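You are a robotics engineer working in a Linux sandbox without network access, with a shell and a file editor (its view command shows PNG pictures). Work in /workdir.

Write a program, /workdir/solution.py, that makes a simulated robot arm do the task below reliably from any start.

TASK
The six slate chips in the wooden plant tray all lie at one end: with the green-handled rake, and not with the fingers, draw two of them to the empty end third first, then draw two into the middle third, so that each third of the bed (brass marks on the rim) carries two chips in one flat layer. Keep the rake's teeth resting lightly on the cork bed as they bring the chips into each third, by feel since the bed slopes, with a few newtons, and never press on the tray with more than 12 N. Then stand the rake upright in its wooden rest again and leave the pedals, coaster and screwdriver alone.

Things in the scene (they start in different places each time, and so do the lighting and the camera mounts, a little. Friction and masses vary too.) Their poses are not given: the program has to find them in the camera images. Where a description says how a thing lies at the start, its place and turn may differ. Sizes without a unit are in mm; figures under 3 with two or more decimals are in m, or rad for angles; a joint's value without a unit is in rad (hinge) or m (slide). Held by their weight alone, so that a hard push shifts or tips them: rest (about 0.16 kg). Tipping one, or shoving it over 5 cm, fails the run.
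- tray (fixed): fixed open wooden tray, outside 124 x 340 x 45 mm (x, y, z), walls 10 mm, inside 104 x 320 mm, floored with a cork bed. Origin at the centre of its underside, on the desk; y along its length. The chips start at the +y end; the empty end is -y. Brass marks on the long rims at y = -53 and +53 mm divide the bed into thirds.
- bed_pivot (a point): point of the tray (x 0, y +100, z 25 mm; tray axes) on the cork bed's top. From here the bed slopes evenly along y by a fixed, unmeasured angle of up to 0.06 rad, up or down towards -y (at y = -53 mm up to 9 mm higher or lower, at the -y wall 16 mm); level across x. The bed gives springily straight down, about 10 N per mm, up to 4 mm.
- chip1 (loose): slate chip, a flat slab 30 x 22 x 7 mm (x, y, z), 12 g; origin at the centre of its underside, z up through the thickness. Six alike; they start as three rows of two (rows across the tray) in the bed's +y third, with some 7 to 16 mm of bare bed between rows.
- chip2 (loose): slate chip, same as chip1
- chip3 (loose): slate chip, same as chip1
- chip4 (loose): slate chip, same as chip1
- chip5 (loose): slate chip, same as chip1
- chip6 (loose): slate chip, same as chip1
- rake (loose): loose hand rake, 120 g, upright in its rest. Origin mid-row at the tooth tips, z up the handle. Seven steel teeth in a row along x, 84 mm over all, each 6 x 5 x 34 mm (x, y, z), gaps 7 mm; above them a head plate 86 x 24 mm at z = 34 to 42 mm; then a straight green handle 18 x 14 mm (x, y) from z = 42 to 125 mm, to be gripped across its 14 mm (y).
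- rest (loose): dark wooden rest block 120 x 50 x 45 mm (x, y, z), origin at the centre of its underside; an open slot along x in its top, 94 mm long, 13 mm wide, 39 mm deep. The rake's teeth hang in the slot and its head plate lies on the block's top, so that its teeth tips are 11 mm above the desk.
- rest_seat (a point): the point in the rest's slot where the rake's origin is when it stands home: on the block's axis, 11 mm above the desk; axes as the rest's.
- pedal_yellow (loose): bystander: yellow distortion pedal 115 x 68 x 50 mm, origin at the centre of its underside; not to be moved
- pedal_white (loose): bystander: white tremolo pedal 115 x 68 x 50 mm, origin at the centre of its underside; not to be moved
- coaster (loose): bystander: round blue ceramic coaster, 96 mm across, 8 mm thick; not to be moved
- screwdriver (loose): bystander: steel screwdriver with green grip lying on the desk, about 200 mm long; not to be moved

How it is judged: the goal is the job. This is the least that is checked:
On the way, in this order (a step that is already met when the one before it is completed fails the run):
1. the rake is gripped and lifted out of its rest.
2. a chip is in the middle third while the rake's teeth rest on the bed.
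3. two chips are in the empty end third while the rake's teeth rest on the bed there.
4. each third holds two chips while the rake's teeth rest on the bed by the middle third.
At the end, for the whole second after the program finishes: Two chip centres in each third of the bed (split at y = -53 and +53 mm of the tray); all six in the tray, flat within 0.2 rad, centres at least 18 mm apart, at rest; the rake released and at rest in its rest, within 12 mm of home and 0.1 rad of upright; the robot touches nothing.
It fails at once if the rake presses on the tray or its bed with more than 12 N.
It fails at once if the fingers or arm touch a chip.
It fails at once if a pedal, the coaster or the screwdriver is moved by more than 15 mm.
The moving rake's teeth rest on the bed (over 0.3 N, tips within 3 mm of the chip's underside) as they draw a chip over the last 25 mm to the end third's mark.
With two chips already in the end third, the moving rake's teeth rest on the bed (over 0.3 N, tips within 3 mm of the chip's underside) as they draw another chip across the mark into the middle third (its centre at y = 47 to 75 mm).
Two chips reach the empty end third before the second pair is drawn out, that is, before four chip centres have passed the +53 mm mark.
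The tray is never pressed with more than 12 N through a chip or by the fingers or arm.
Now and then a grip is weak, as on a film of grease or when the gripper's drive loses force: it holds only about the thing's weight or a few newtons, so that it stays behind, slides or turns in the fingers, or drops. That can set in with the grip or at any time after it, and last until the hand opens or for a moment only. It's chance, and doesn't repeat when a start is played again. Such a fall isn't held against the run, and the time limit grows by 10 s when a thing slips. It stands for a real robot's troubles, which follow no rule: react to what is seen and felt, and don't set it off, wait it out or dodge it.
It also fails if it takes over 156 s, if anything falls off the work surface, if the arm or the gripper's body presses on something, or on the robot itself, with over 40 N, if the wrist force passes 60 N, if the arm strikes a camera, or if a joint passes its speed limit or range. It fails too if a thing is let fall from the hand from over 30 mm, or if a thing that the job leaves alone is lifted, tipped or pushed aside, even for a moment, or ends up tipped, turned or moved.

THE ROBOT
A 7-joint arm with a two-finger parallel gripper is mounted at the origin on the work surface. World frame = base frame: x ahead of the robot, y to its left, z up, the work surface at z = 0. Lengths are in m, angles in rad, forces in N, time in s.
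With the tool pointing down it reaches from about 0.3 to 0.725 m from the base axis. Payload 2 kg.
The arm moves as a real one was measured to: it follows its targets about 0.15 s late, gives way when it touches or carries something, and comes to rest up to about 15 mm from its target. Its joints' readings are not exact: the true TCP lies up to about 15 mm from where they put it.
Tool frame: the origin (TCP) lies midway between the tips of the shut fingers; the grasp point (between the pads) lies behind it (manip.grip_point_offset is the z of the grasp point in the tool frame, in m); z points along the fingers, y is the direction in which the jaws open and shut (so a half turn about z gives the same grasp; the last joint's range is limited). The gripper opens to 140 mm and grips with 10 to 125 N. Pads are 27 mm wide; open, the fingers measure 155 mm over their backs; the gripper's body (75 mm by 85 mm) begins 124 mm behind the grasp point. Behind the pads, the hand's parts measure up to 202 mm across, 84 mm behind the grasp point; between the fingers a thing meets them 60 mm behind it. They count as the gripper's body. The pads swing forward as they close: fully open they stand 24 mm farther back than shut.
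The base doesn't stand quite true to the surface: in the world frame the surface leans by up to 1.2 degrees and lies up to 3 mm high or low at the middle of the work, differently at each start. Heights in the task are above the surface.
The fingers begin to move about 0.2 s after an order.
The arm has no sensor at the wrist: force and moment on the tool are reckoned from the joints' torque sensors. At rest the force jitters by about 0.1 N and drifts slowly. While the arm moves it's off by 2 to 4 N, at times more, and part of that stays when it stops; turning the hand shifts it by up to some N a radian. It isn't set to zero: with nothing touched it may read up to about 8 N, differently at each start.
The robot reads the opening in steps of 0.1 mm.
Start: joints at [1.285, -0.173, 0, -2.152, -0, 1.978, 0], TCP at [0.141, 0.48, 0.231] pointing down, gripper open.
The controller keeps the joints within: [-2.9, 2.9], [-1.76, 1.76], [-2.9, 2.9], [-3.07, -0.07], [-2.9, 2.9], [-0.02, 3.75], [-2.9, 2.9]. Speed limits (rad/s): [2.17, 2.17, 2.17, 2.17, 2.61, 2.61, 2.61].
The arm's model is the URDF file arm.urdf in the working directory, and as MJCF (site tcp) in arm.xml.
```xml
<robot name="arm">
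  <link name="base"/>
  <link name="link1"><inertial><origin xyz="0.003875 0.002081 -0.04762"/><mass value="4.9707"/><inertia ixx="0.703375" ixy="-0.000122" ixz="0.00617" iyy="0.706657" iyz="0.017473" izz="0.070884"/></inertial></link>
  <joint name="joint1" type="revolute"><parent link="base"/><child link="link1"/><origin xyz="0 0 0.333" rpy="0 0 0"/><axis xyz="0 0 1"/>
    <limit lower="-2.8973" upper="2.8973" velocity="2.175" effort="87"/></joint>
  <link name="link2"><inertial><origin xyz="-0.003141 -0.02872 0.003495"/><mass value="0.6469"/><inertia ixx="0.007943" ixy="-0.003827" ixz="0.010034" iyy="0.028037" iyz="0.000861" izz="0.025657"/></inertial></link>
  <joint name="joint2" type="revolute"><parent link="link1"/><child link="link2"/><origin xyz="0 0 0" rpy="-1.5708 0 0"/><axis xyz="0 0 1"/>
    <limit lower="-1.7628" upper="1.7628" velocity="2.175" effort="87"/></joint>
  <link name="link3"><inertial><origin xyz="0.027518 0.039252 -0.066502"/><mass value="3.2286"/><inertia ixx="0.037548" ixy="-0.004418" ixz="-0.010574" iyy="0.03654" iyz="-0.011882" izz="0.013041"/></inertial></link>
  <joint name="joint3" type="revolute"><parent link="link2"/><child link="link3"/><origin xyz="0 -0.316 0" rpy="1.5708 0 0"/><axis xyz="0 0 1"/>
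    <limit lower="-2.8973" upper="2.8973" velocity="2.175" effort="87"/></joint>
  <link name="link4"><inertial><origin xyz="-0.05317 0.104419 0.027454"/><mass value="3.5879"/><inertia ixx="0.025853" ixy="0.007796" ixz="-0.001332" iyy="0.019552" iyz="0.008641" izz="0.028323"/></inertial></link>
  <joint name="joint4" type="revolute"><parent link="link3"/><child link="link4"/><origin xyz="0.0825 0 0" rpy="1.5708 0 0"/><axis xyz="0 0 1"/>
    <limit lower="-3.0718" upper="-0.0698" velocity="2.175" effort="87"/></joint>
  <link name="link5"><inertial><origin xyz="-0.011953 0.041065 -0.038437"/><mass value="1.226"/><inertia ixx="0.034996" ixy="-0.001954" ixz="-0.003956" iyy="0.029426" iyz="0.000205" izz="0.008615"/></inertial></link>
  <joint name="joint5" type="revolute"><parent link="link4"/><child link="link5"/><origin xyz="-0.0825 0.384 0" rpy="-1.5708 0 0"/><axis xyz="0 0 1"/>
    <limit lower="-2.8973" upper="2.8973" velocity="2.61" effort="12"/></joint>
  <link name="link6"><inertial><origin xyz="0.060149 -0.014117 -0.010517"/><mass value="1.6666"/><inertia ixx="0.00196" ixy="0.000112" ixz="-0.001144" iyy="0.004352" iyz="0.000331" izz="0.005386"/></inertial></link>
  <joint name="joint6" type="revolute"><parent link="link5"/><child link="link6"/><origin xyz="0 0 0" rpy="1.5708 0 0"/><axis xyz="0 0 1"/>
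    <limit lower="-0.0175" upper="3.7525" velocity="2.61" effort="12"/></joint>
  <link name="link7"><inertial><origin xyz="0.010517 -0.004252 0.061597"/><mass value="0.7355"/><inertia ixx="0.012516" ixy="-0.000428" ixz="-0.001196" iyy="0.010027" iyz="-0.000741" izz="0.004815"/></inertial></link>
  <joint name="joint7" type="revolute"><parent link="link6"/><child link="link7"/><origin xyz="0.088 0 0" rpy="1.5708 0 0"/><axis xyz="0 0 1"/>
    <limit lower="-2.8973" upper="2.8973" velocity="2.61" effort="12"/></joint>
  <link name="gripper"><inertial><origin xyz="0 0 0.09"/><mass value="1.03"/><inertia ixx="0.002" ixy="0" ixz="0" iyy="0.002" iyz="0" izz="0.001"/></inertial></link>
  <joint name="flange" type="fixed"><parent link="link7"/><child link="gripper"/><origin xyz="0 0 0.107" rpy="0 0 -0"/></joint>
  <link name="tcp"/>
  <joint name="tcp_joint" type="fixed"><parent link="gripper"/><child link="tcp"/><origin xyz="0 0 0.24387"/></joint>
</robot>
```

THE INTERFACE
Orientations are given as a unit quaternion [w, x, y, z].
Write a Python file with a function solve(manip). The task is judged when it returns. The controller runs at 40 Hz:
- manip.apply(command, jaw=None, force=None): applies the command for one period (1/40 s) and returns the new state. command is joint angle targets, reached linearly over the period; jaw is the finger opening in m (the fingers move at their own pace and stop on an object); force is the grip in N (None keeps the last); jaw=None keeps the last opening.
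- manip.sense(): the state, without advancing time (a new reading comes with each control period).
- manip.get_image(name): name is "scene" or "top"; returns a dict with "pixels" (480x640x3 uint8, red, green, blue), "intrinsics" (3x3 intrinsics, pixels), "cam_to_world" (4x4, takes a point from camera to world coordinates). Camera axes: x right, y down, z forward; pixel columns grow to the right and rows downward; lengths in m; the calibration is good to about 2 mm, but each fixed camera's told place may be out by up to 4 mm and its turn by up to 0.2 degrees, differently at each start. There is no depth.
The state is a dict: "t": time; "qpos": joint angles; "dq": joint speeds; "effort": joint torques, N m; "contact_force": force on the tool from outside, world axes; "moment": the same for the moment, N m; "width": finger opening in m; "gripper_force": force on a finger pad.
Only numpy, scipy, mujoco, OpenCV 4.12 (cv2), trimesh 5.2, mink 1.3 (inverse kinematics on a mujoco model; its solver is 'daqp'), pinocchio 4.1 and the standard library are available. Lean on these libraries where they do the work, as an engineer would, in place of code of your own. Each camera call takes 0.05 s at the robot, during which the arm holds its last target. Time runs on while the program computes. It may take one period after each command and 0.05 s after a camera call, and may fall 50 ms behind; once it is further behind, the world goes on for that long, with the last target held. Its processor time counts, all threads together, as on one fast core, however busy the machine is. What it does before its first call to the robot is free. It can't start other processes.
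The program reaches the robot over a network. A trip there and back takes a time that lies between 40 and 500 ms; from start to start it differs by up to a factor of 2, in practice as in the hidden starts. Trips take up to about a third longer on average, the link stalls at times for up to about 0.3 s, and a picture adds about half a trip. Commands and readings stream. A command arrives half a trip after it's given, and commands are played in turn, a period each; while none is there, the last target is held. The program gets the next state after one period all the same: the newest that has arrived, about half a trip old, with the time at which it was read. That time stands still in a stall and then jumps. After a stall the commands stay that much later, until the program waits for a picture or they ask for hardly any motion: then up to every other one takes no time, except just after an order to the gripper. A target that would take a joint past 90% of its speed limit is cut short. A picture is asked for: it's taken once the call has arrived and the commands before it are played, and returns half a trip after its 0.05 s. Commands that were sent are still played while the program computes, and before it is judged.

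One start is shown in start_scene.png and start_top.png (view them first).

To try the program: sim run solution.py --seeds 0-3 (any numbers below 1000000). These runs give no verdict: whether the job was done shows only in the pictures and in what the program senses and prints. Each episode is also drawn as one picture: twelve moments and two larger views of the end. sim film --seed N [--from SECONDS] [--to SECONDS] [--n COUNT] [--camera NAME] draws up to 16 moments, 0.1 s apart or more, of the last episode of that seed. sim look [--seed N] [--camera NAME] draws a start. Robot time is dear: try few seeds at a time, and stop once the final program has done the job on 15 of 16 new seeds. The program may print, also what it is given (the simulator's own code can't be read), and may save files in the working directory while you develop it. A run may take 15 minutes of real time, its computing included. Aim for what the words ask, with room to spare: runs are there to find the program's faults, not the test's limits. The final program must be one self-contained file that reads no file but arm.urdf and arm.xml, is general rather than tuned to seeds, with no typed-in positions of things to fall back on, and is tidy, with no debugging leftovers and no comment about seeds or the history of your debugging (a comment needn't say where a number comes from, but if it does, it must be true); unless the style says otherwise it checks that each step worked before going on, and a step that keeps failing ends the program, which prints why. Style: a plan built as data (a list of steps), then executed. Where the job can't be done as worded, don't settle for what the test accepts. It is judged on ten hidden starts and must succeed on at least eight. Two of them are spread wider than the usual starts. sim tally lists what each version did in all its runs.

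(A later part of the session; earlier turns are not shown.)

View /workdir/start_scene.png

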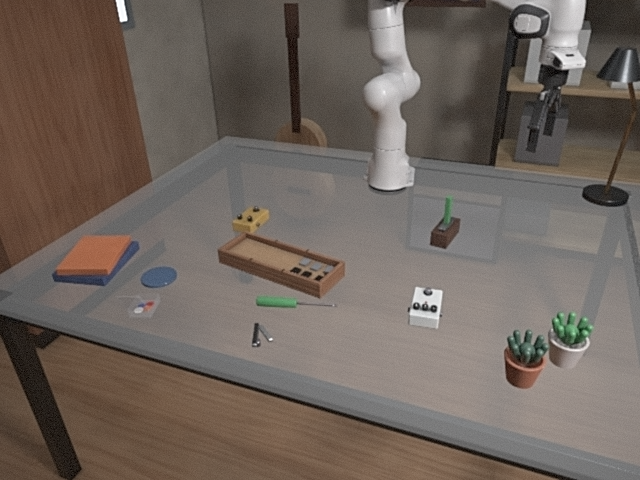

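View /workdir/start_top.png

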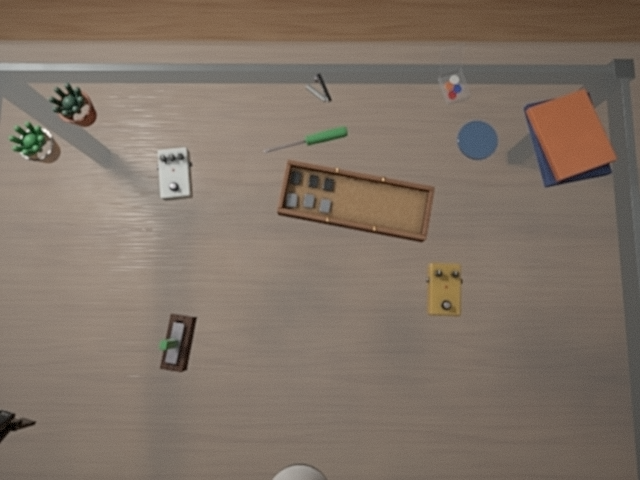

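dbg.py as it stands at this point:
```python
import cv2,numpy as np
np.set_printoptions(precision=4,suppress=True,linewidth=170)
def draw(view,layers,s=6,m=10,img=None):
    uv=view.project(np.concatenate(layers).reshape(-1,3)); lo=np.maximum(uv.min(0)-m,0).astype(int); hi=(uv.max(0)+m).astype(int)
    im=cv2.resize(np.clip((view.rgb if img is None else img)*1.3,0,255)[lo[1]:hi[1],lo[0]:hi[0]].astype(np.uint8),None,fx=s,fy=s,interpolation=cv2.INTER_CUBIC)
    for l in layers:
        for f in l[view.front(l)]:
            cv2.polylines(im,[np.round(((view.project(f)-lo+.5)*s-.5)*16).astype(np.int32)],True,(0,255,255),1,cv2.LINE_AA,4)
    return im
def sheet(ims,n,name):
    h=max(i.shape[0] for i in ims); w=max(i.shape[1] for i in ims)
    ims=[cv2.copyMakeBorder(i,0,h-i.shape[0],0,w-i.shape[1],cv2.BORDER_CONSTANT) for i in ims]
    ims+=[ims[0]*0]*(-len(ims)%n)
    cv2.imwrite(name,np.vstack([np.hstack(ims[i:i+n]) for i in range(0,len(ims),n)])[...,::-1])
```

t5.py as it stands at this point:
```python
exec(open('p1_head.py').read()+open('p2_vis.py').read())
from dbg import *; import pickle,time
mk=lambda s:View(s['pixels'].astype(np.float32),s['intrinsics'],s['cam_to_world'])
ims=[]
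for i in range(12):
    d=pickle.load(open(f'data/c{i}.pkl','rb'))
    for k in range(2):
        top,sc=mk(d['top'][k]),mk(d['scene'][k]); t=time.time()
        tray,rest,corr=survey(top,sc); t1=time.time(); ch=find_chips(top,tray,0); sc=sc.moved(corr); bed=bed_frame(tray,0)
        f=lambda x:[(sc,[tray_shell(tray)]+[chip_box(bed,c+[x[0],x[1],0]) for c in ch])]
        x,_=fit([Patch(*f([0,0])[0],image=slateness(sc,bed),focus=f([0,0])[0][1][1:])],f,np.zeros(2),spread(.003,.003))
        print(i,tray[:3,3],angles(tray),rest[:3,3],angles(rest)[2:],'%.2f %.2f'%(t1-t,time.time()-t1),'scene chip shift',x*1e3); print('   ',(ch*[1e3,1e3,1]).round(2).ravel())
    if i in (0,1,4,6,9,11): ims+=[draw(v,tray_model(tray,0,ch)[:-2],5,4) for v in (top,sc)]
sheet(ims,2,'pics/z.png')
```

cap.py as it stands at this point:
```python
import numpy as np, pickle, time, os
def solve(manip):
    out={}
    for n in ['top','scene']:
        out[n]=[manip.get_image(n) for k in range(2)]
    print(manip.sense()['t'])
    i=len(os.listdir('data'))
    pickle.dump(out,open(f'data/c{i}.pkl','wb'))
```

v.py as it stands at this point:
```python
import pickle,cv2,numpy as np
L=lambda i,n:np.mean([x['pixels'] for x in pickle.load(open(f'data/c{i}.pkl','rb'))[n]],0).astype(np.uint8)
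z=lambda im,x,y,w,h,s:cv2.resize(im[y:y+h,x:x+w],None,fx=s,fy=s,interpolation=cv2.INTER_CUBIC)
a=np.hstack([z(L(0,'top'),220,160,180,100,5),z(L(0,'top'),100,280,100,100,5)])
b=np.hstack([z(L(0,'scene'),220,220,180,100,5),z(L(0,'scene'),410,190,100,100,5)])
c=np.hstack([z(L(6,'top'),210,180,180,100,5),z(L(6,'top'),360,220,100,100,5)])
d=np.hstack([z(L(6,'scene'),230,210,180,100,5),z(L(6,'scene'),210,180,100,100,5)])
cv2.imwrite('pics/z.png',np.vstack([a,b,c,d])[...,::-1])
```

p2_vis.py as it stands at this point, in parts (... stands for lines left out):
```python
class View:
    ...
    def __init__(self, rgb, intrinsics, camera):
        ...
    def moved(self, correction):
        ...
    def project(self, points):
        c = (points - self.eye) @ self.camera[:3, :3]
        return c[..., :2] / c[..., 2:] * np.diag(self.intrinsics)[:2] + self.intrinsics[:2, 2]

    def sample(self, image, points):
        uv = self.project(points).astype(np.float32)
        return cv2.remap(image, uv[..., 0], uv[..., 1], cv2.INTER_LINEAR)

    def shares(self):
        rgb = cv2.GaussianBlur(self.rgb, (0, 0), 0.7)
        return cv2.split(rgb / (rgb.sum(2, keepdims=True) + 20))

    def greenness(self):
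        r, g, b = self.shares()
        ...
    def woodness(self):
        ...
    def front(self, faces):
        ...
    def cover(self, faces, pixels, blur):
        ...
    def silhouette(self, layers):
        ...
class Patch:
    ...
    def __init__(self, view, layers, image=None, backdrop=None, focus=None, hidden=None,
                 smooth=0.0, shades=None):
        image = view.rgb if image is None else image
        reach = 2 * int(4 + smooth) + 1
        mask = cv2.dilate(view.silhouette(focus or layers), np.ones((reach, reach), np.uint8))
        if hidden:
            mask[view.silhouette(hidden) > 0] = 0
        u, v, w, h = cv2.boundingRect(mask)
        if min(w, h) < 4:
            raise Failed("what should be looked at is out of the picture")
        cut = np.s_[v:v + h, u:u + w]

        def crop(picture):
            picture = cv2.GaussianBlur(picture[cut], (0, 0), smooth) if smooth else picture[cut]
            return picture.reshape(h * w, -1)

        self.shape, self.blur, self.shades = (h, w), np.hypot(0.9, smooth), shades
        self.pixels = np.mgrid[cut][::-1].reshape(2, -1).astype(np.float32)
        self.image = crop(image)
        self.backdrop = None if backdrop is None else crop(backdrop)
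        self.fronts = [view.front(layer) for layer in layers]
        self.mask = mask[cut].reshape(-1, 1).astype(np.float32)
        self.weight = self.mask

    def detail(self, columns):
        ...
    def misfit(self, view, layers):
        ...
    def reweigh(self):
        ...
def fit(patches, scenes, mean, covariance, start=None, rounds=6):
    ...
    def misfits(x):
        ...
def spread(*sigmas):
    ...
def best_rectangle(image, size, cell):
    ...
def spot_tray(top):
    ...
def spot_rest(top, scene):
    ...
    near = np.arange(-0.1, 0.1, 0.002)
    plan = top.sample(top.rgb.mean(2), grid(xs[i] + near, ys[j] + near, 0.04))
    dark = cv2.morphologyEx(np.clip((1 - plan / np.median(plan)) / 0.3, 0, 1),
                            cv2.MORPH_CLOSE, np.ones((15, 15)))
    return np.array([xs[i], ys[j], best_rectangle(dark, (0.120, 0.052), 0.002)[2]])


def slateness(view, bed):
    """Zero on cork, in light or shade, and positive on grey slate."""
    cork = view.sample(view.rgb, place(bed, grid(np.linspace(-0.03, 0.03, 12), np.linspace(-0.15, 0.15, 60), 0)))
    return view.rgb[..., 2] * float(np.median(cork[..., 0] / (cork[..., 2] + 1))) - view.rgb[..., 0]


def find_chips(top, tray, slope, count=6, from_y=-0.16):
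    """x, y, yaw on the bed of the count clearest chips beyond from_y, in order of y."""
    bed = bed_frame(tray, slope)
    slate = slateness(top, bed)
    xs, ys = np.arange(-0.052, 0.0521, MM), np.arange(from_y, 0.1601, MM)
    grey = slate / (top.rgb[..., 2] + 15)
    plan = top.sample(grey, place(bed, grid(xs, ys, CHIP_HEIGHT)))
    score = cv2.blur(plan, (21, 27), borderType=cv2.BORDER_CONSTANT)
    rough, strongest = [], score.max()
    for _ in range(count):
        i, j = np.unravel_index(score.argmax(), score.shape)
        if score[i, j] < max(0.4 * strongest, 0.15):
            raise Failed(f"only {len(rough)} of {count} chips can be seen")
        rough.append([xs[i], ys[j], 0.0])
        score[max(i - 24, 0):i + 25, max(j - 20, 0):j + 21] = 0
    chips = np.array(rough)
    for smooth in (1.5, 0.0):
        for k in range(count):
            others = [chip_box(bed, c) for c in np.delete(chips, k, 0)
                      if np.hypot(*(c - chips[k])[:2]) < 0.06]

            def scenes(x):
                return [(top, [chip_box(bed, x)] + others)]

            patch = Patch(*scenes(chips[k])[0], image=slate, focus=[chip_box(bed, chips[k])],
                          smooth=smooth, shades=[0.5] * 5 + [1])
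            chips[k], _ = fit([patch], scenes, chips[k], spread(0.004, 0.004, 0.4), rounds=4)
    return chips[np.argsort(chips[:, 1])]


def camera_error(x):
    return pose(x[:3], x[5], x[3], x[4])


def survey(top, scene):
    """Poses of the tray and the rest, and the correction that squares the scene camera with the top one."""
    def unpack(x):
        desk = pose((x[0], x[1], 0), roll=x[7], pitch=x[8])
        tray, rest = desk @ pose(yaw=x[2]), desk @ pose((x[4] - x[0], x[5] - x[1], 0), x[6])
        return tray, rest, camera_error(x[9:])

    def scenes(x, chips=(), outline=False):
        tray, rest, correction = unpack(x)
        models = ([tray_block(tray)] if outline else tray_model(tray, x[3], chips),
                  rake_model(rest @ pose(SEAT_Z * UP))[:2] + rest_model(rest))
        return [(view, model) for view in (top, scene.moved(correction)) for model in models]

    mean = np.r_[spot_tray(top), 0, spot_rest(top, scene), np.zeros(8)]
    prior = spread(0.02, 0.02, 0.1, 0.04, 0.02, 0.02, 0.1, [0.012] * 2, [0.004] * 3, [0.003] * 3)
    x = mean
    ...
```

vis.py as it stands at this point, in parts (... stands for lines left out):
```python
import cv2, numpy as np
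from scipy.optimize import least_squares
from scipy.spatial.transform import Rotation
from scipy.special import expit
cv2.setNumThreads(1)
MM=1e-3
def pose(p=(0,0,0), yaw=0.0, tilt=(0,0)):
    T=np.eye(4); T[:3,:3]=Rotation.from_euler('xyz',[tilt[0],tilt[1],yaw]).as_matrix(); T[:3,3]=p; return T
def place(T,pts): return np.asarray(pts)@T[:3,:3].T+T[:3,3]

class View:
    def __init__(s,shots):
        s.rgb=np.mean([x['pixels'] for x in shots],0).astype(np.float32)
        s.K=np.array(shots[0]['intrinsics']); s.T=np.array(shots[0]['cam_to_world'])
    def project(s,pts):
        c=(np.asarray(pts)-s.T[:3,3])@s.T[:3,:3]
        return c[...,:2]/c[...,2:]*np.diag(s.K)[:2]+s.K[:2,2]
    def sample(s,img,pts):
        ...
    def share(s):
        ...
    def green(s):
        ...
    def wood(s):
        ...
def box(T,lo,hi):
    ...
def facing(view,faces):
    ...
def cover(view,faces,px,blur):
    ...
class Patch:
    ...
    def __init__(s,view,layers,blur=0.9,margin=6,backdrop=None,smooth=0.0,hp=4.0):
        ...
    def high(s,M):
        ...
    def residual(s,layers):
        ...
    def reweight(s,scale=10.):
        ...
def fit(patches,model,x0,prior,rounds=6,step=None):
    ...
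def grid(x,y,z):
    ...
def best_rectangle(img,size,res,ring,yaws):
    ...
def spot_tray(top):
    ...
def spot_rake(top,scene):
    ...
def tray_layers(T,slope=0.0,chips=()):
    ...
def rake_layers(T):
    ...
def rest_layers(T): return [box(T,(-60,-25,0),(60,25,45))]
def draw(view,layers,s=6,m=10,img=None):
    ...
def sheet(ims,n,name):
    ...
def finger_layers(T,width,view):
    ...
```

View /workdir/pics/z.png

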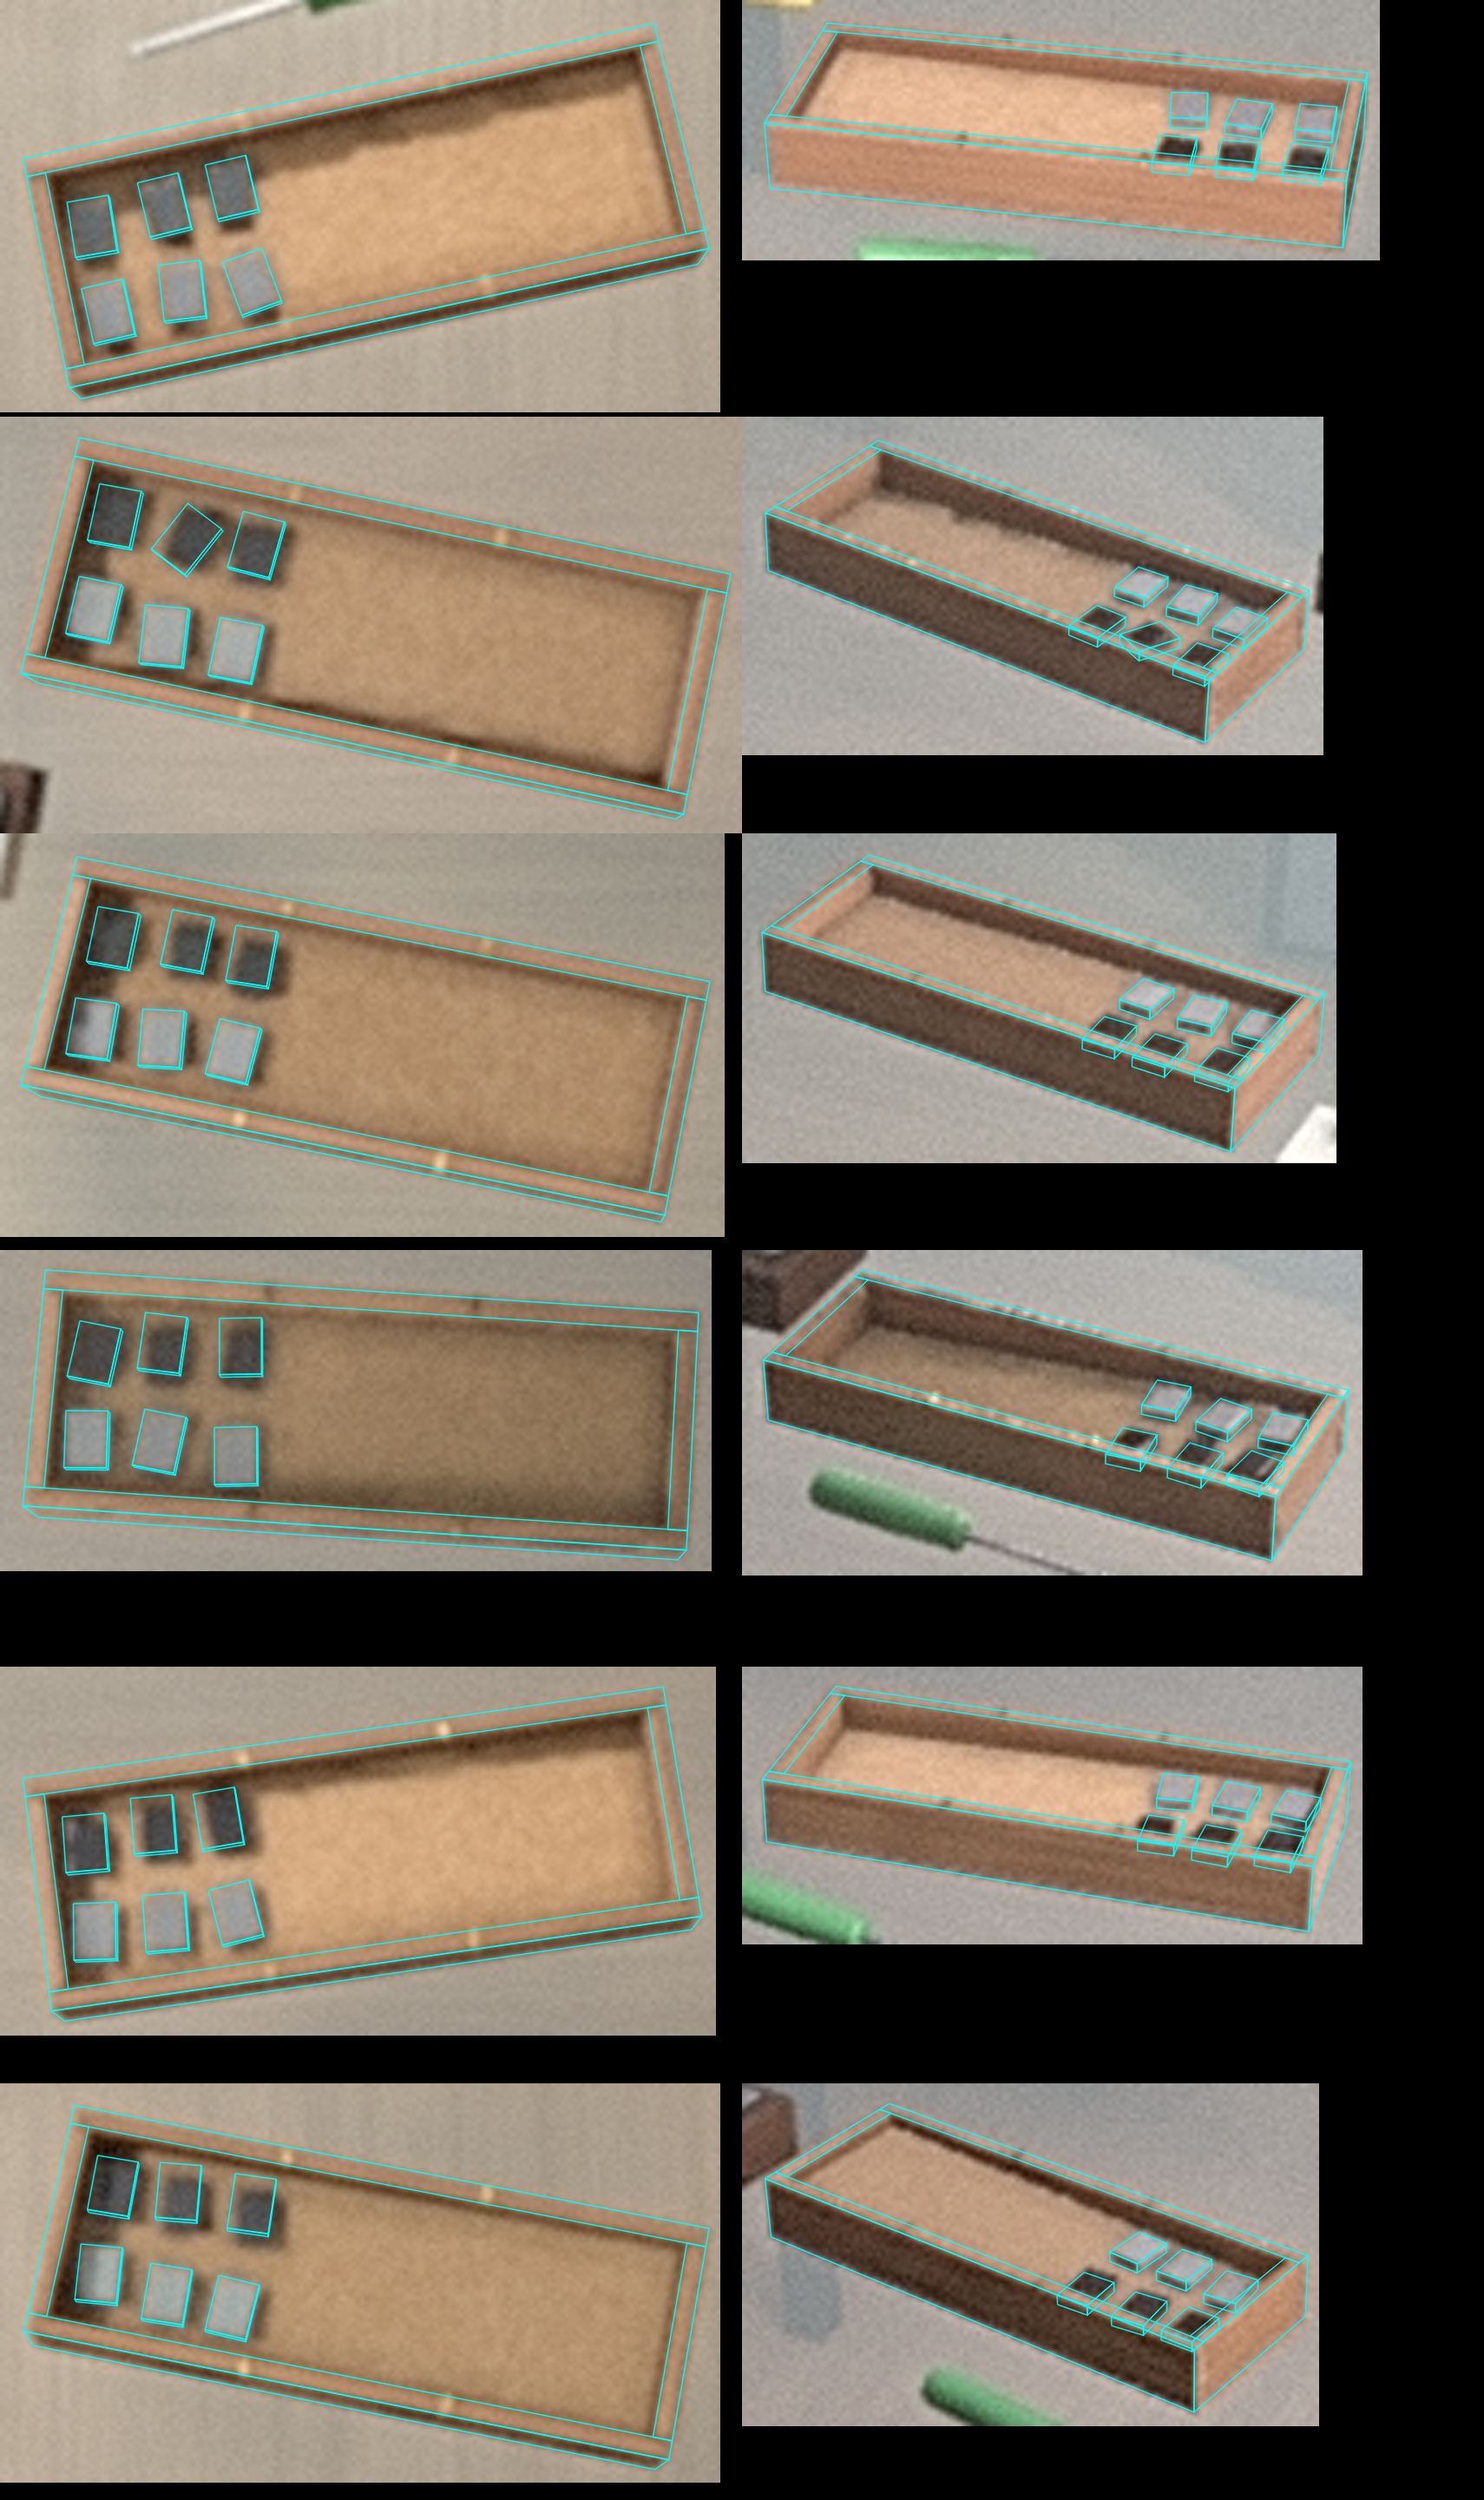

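```bash
cd /workdir; cat > t6.py <<'E'
exec(open('p1_head.py').read()+open('p2_vis.py').read())
from dbg import *; import pickle,time
mk=lambda s:View(np.mean([x['pixels'] for x in s],0).astype(np.float32),s[0]['intrinsics'],s[0]['cam_to_world'])
ims=[]
for i in (0,1,4,6,11):
    d=pickle.load(open(f'data/c{i}.pkl','rb')); top,sc=mk(d['top']),mk(d['scene'])
    tray,rest,corr=survey(top,sc); bed=bed_frame(tray,0)
    u,v=top.project(place(bed,[0,.105,0])).astype(int); c=np.s_[v-30:v+30,u-32:u+32]
    n=lambda a:np.repeat(cv2.normalize(a[c],None,0,255,cv2.NORM_MINMAX).astype(np.uint8)[...,None],3,2)
    R,G,B=cv2.split(top.rgb); Y=.299*R+.587*G+.114*B
    for a in [top.rgb[c].astype(np.uint8),n(Y),n(R-B),n(slateness(top,bed)),n(top.woodness())]: ims.append(cv2.resize(a,None,fx=6,fy=6,interpolation=cv2.INTER_NEAREST))
sheet(ims,5,'pics/z.png')
E
OMP_NUM_THREADS=1 python t6.py
```

View /workdir/pics/z.png

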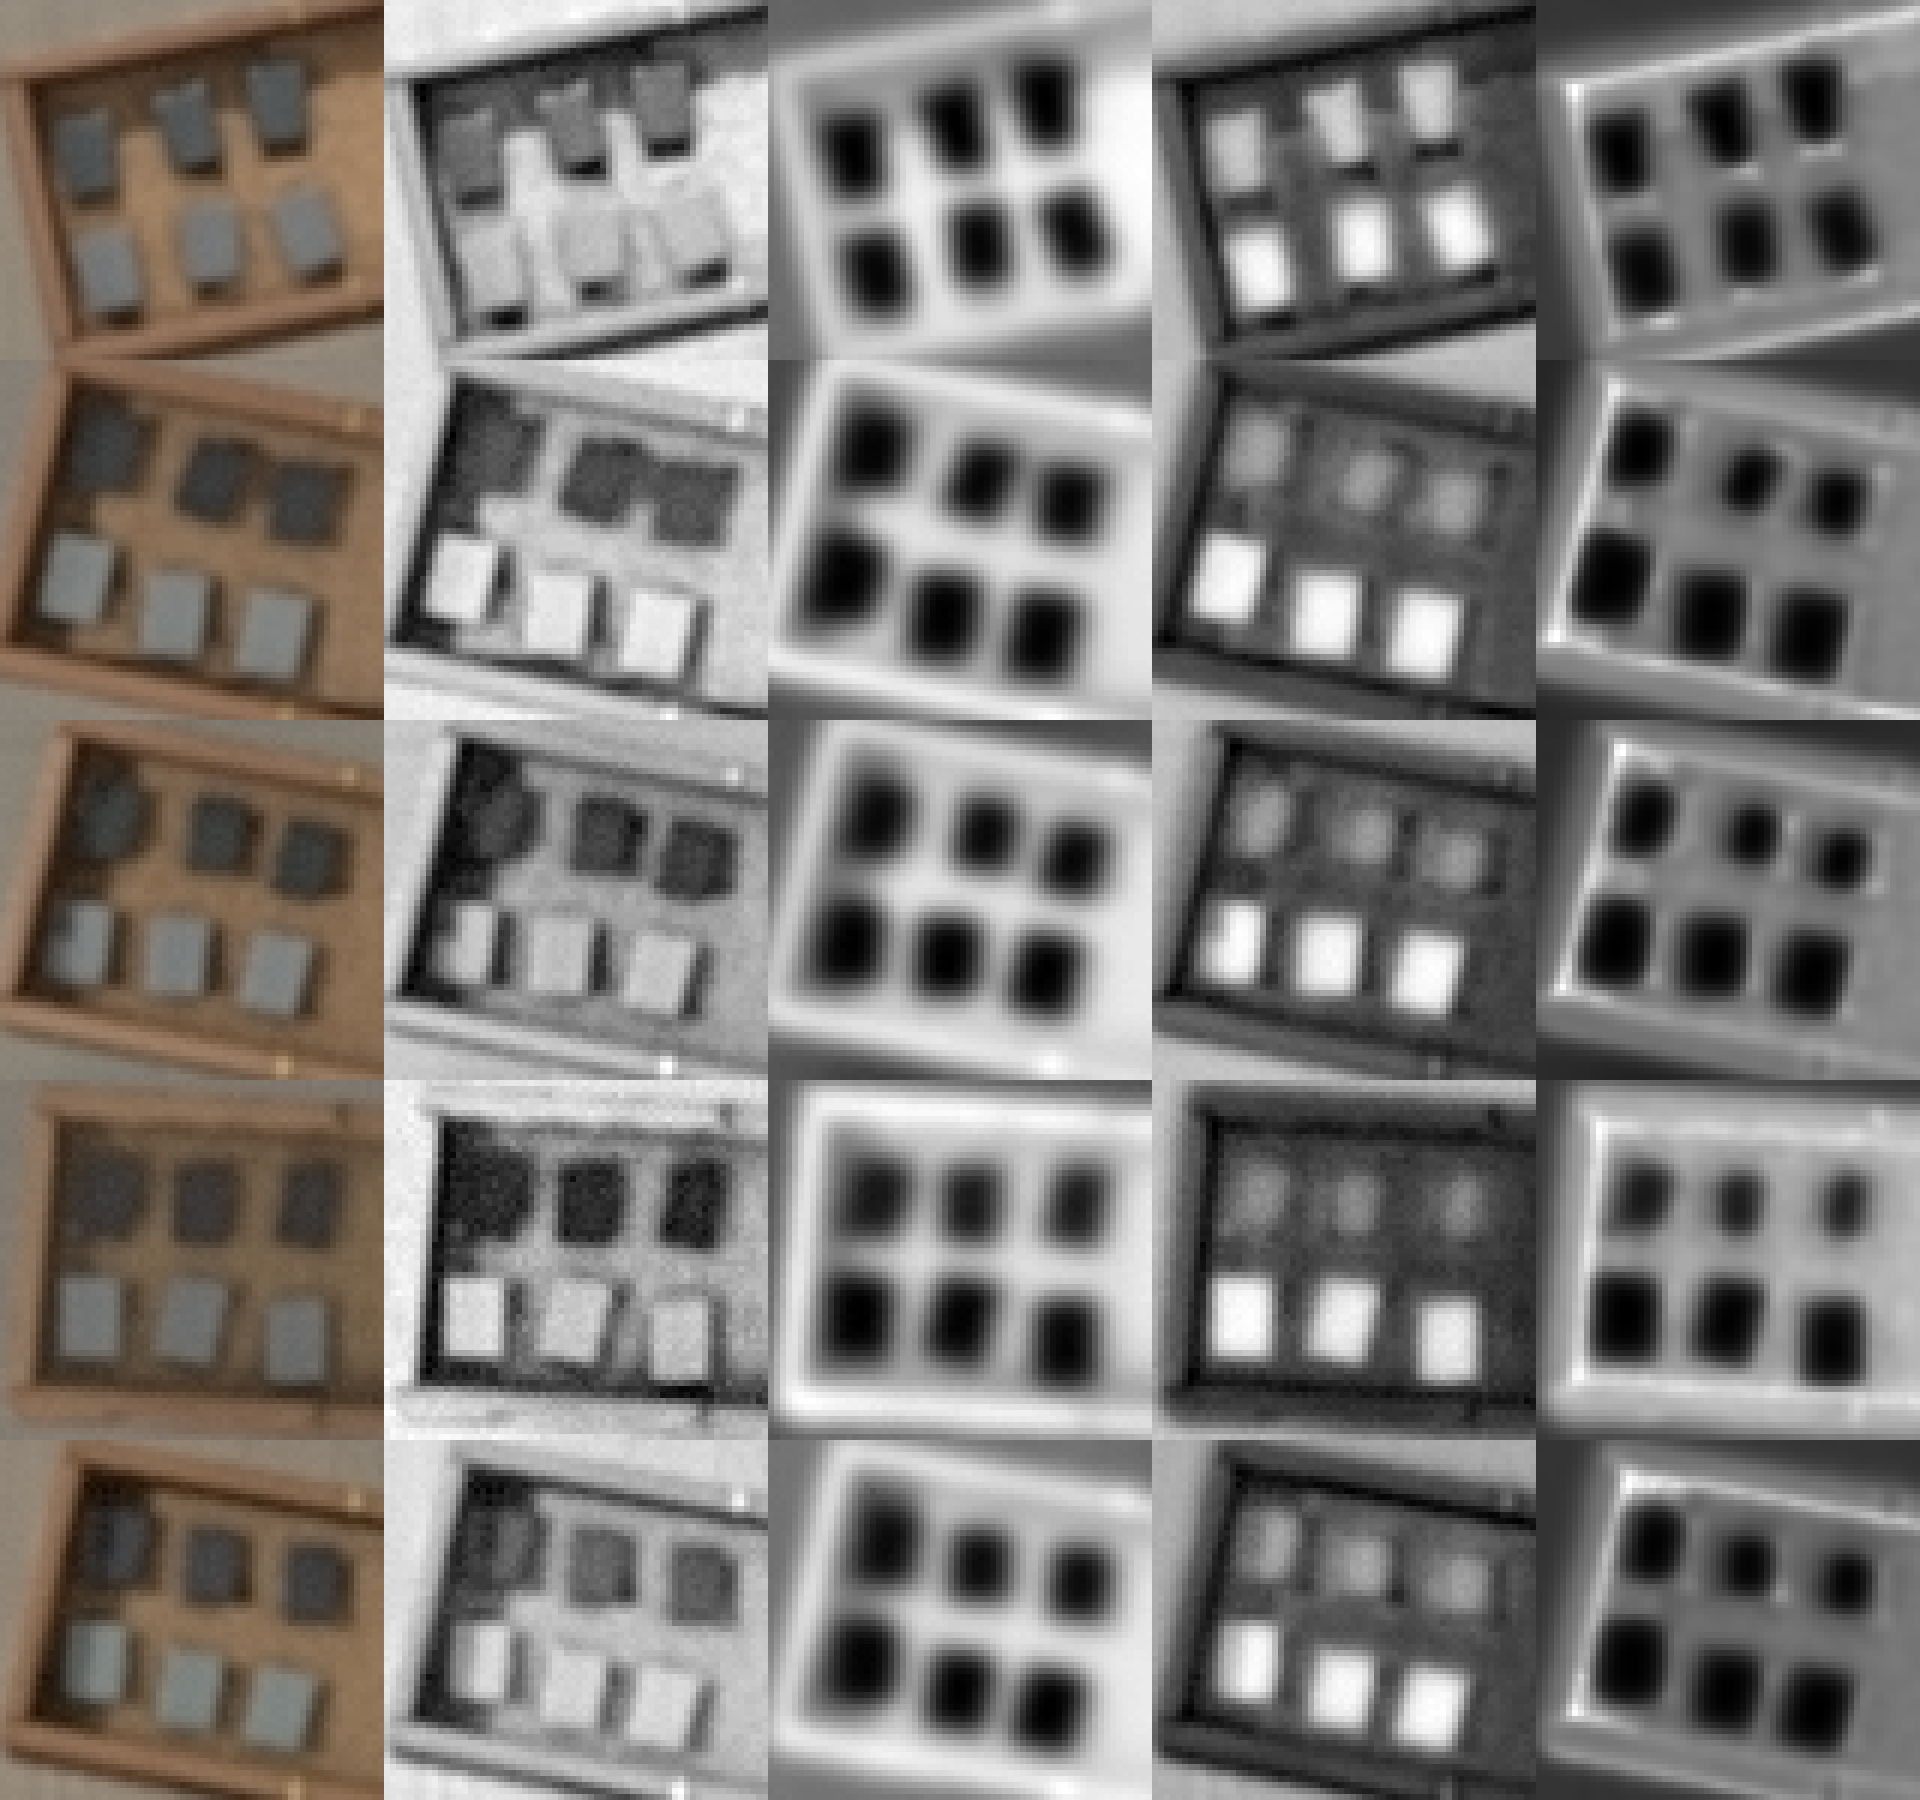

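```bash
cd /workdir; python - <<'E'
s=open('p2_vis.py').read()
a=s.index('def slateness'); b=s.index('def camera_error')
s=s[:a]+'''def slateness(view, bed):
    """Zero on cork, in light or shade, and positive on grey slate; and the same relative to brightness."""
    light = cv2.GaussianBlur(view.brightness(), (0, 0), np.sqrt(COLOUR_BLUR ** 2 - LIGHT_BLUR ** 2))
    orange = view.rgb[..., 0] - view.rgb[..., 2]
    spots = place(bed, grid(np.linspace(-0.03, 0.03, 12), np.linspace(-0.15, 0.15, 60), 0))
    expected = light * float(np.median(view.sample(orange / (light + 1), spots)))
    return expected - orange, (expected - orange) / (expected + 5)


def spot_chips(top, bed, count=6, from_y=-0.16):
    """Rough x, y, yaw on the bed of the clearest chips beyond from_y, in order of y."""
    xs, ys = np.arange(-0.052, 0.0521, MM), np.arange(from_y, 0.1601, MM)
    plan = top.sample(slateness(top, bed)[1], place(bed, grid(xs, ys, CHIP_HEIGHT)))
    score = cv2.blur(plan, (19, 25), borderType=cv2.BORDER_CONSTANT)
    chips = []
    for _ in range(count):
        i, j = np.unravel_index(score.argmax(), score.shape)
        if score[i, j] < 0.25:
            raise Failed(f"only {len(chips)} of {count} chips can be seen")
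        chips.append([xs[i], ys[j], 0.0])
        score[max(i - 22, 0):i + 23, max(j - 19, 0):j + 20] = 0
    return np.array(sorted(chips, key=lambda chip: chip[1]))


def measure_chips(top, tray, slope, rough):
    """x, y, yaw of chips. Colour tells them from their shadows; brightness has the sharper edges."""
    bed = bed_frame(tray, slope)

    def scenes(x):
        chips = [chip_box(bed, chip) for chip in x[2:].reshape(-1, 3)]
        shadow = bed[:3, :3] @ [x[0], x[1], 0]
        return [(top, chips), (top, chips + [chip[4:5, ::-1] + shadow for chip in chips])]

    mean = np.r_[0, 0, rough.ravel()]
    prior = spread(0.005, 0.005, [0.003, 0.003, 0.15] * len(rough))
    colour = Patch(*scenes(mean)[0], image=slateness(top, bed)[0], blur=COLOUR_BLUR,
                   shades=[0.5] * 5 + [1], hidden=[tray_shell(tray)])
    x, _ = fit([colour], lambda x: scenes(x)[:1], mean, prior, rounds=4)
    light = Patch(*scenes(x)[1], image=top.brightness(), hidden=[tray_shell(tray)])

    def shadow_misfit(offset):
        return np.sum(light.misfit(*scenes(np.r_[offset, x[2:]])[1]) ** 2)

    x[:2] = min((0.004 * np.array([np.cos(a), np.sin(a)]) for a in np.arange(0, 6.28, 0.52)),
                key=shadow_misfit)
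    x, _ = fit([colour, light], scenes, mean, prior, x, rounds=ROUNDS)
    chips = x[2:].reshape(-1, 3)
    return chips[np.argsort(chips[:, 1])]


'''+s[b:]
s=s.replace("smooth=0.0, shades=None):","smooth=0.0, blur=LIGHT_BLUR, shades=None):").replace("np.hypot(0.9, smooth)","np.hypot(blur, smooth)")
s=s.replace("    def shares(self):","    def brightness(self):\n        return cv2.cvtColor(self.rgb, cv2.COLOR_RGB2GRAY)\n\n    def shares(self):")
s=s.replace("class View:","LIGHT_BLUR, COLOUR_BLUR = 0.9, 1.9   # pixels; the cameras smear colour more than brightness\n\n\nclass View:")
open('p2_vis.py','w').write(s)
E
cat > t5.py <<'E'
exec(open('p1_head.py').read()+open('p2_vis.py').read())
from dbg import *; import pickle,time
mk=lambda s:View(s['pixels'].astype(np.float32),s['intrinsics'],s['cam_to_world'])
ims=[];R={0:[],4:[]}
for i in range(12):
    d=pickle.load(open(f'data/c{i}.pkl','rb'))
    for k in range(2):
        top,sc=mk(d['top'][k]),mk(d['scene'][k])
        tray,rest,corr=survey(top,sc); bed=bed_frame(tray,0)
        for ROUNDS in (0,4):
            t=time.time()
            try: ch=measure_chips(top,tray,0,spot_chips(top,bed))
            except UnboundLocalError:
                f0=fit; fit=lambda *a,rounds:f0(*a,rounds=rounds) if rounds else (a[4],0); ch=measure_chips(top,tray,0,spot_chips(top,bed)); fit=f0
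            ch=ch[np.argsort(ch[:,0]>0,kind='stable')]; R[ROUNDS].append(ch*[1e3,1e3,1])
    print(i,time.time()-t,(R[4][-1]-R[0][-1])[:,1:].round(2).ravel())
    ims.append(draw(top,[chip_box(bed,c) for c in ch],7,5))
for k in R:
    a=np.array(R[k]); print(k,'mean\n',a.mean(0).T,'\nstd\n',a.std(0).T,'\nrepeat\n',(a[::2]-a[1::2]).std(0).T/1.41)
sheet(ims,4,'pics/z.png')
E
OMP_NUM_THREADS=1 python t5.py
```

View /workdir/pics/z.png

```text
0 0.22496461868286133 [ 0.   -0.   -0.   -0.    0.07 -0.    0.24 -0.02 -0.16 -0.    0.07  0.  ]
1 0.23546385765075684 [ 0.03 -0.    0.03  0.01 -0.03 -0.    0.1   0.03 -0.28  0.01  0.08 -0.01]
2 0.2255847454071045 [ 0.   -0.    0.02  0.01 -0.04 -0.01 -0.54 -0.04 -0.76  0.02  0.16  0.01]
3 0.2189655303955078 [-0.07  0.01 -0.05 -0.    0.22 -0.01 -0.36 -0.01 -0.57 -0.    0.54  0.03]
4 0.22846746444702148 [ 0.02 -0.    0.01  0.01  0.51  0.06 -0.19  0.01 -0.41  0.03  0.51 -0.03]
5 0.23487114906311035 [-0.03  0.01 -0.08 -0.01  0.28 -0.02 -0.05  0.01 -0.03 -0.04  0.05 -0.01]
6 0.18359088897705078 [-0.02  0.    0.01 -0.   -0.04  0.   -0.17 -0.02 -0.25  0.01  0.08 -0.01]
7 0.22357702255249023 [-0.02  0.    0.07  0.01 -0.07  0.   -0.43  0.02 -0.52 -0.03  0.19 -0.01]
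8 0.2233562469482422 [ 0.07 -0.01  0.04  0.    0.   -0.01 -0.59 -0.02 -0.32  0.06 -0.11  0.  ]
9 0.22995805740356445 [-0.   -0.01  0.03 -0.01  0.01 -0.01 -0.18  0.01 -0.55  0.02  0.02  0.01]
10 0.2405986785888672 [ 0.    0.    0.04  0.   -0.01  0.   -0.3  -0.01 -0.12  0.02  0.28  0.  ]
11 0.23202252388000488 [ 0.02  0.    0.01 -0.   -0.01  0.01 -0.18  0.03 -0.12  0.04  0.09  0.01]
0 mean
 [[-24.5546 -23.6115 -23.5817  25.3859  25.5844  24.4884]
 [ 67.5913 105.1051 142.1845  67.5206 104.5625 142.5743]
 [  0.0085  -0.0043  -0.0027  -0.0087  -0.0207  -0.0273]] 
std
 [[2.0772 1.7774 1.4988 1.5856 1.1339 2.136 ]
 [1.3882 1.4258 1.4722 1.4634 1.1566 1.2806]
 [0.087  0.1037 0.0702 0.0691 0.0759 0.0523]] 
repeat
 [[0.0367 0.0587 0.0292 0.1716 0.1375 0.0855]
 [0.0532 0.0621 0.074  0.1222 0.0725 0.0726]
 [0.0041 0.0035 0.0049 0.0087 0.0131 0.0105]]
4 mean
 [[-24.5448 -23.6146 -23.5669  24.9982  25.1249  24.5292]
 [ 67.5919 105.1185 142.2579  67.2966 104.1917 142.7441]
 [  0.0088  -0.0033   0.0009  -0.0066  -0.0091  -0.0301]] 
std
 [[2.0763 1.7881 1.5065 1.5524 0.8251 2.1212]
 [1.3943 1.4291 1.4882 1.474  1.1105 1.265 ]
 [0.0887 0.1083 0.079  0.0812 0.0847 0.0532]] 
repeat
 [[0.0376 0.052  0.0259 0.0976 0.0909 0.0838]
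 [0.0504 0.0578 0.0758 0.1017 0.0631 0.0825]
 [0.0036 0.0027 0.0048 0.0055 0.0066 0.0113]]
```

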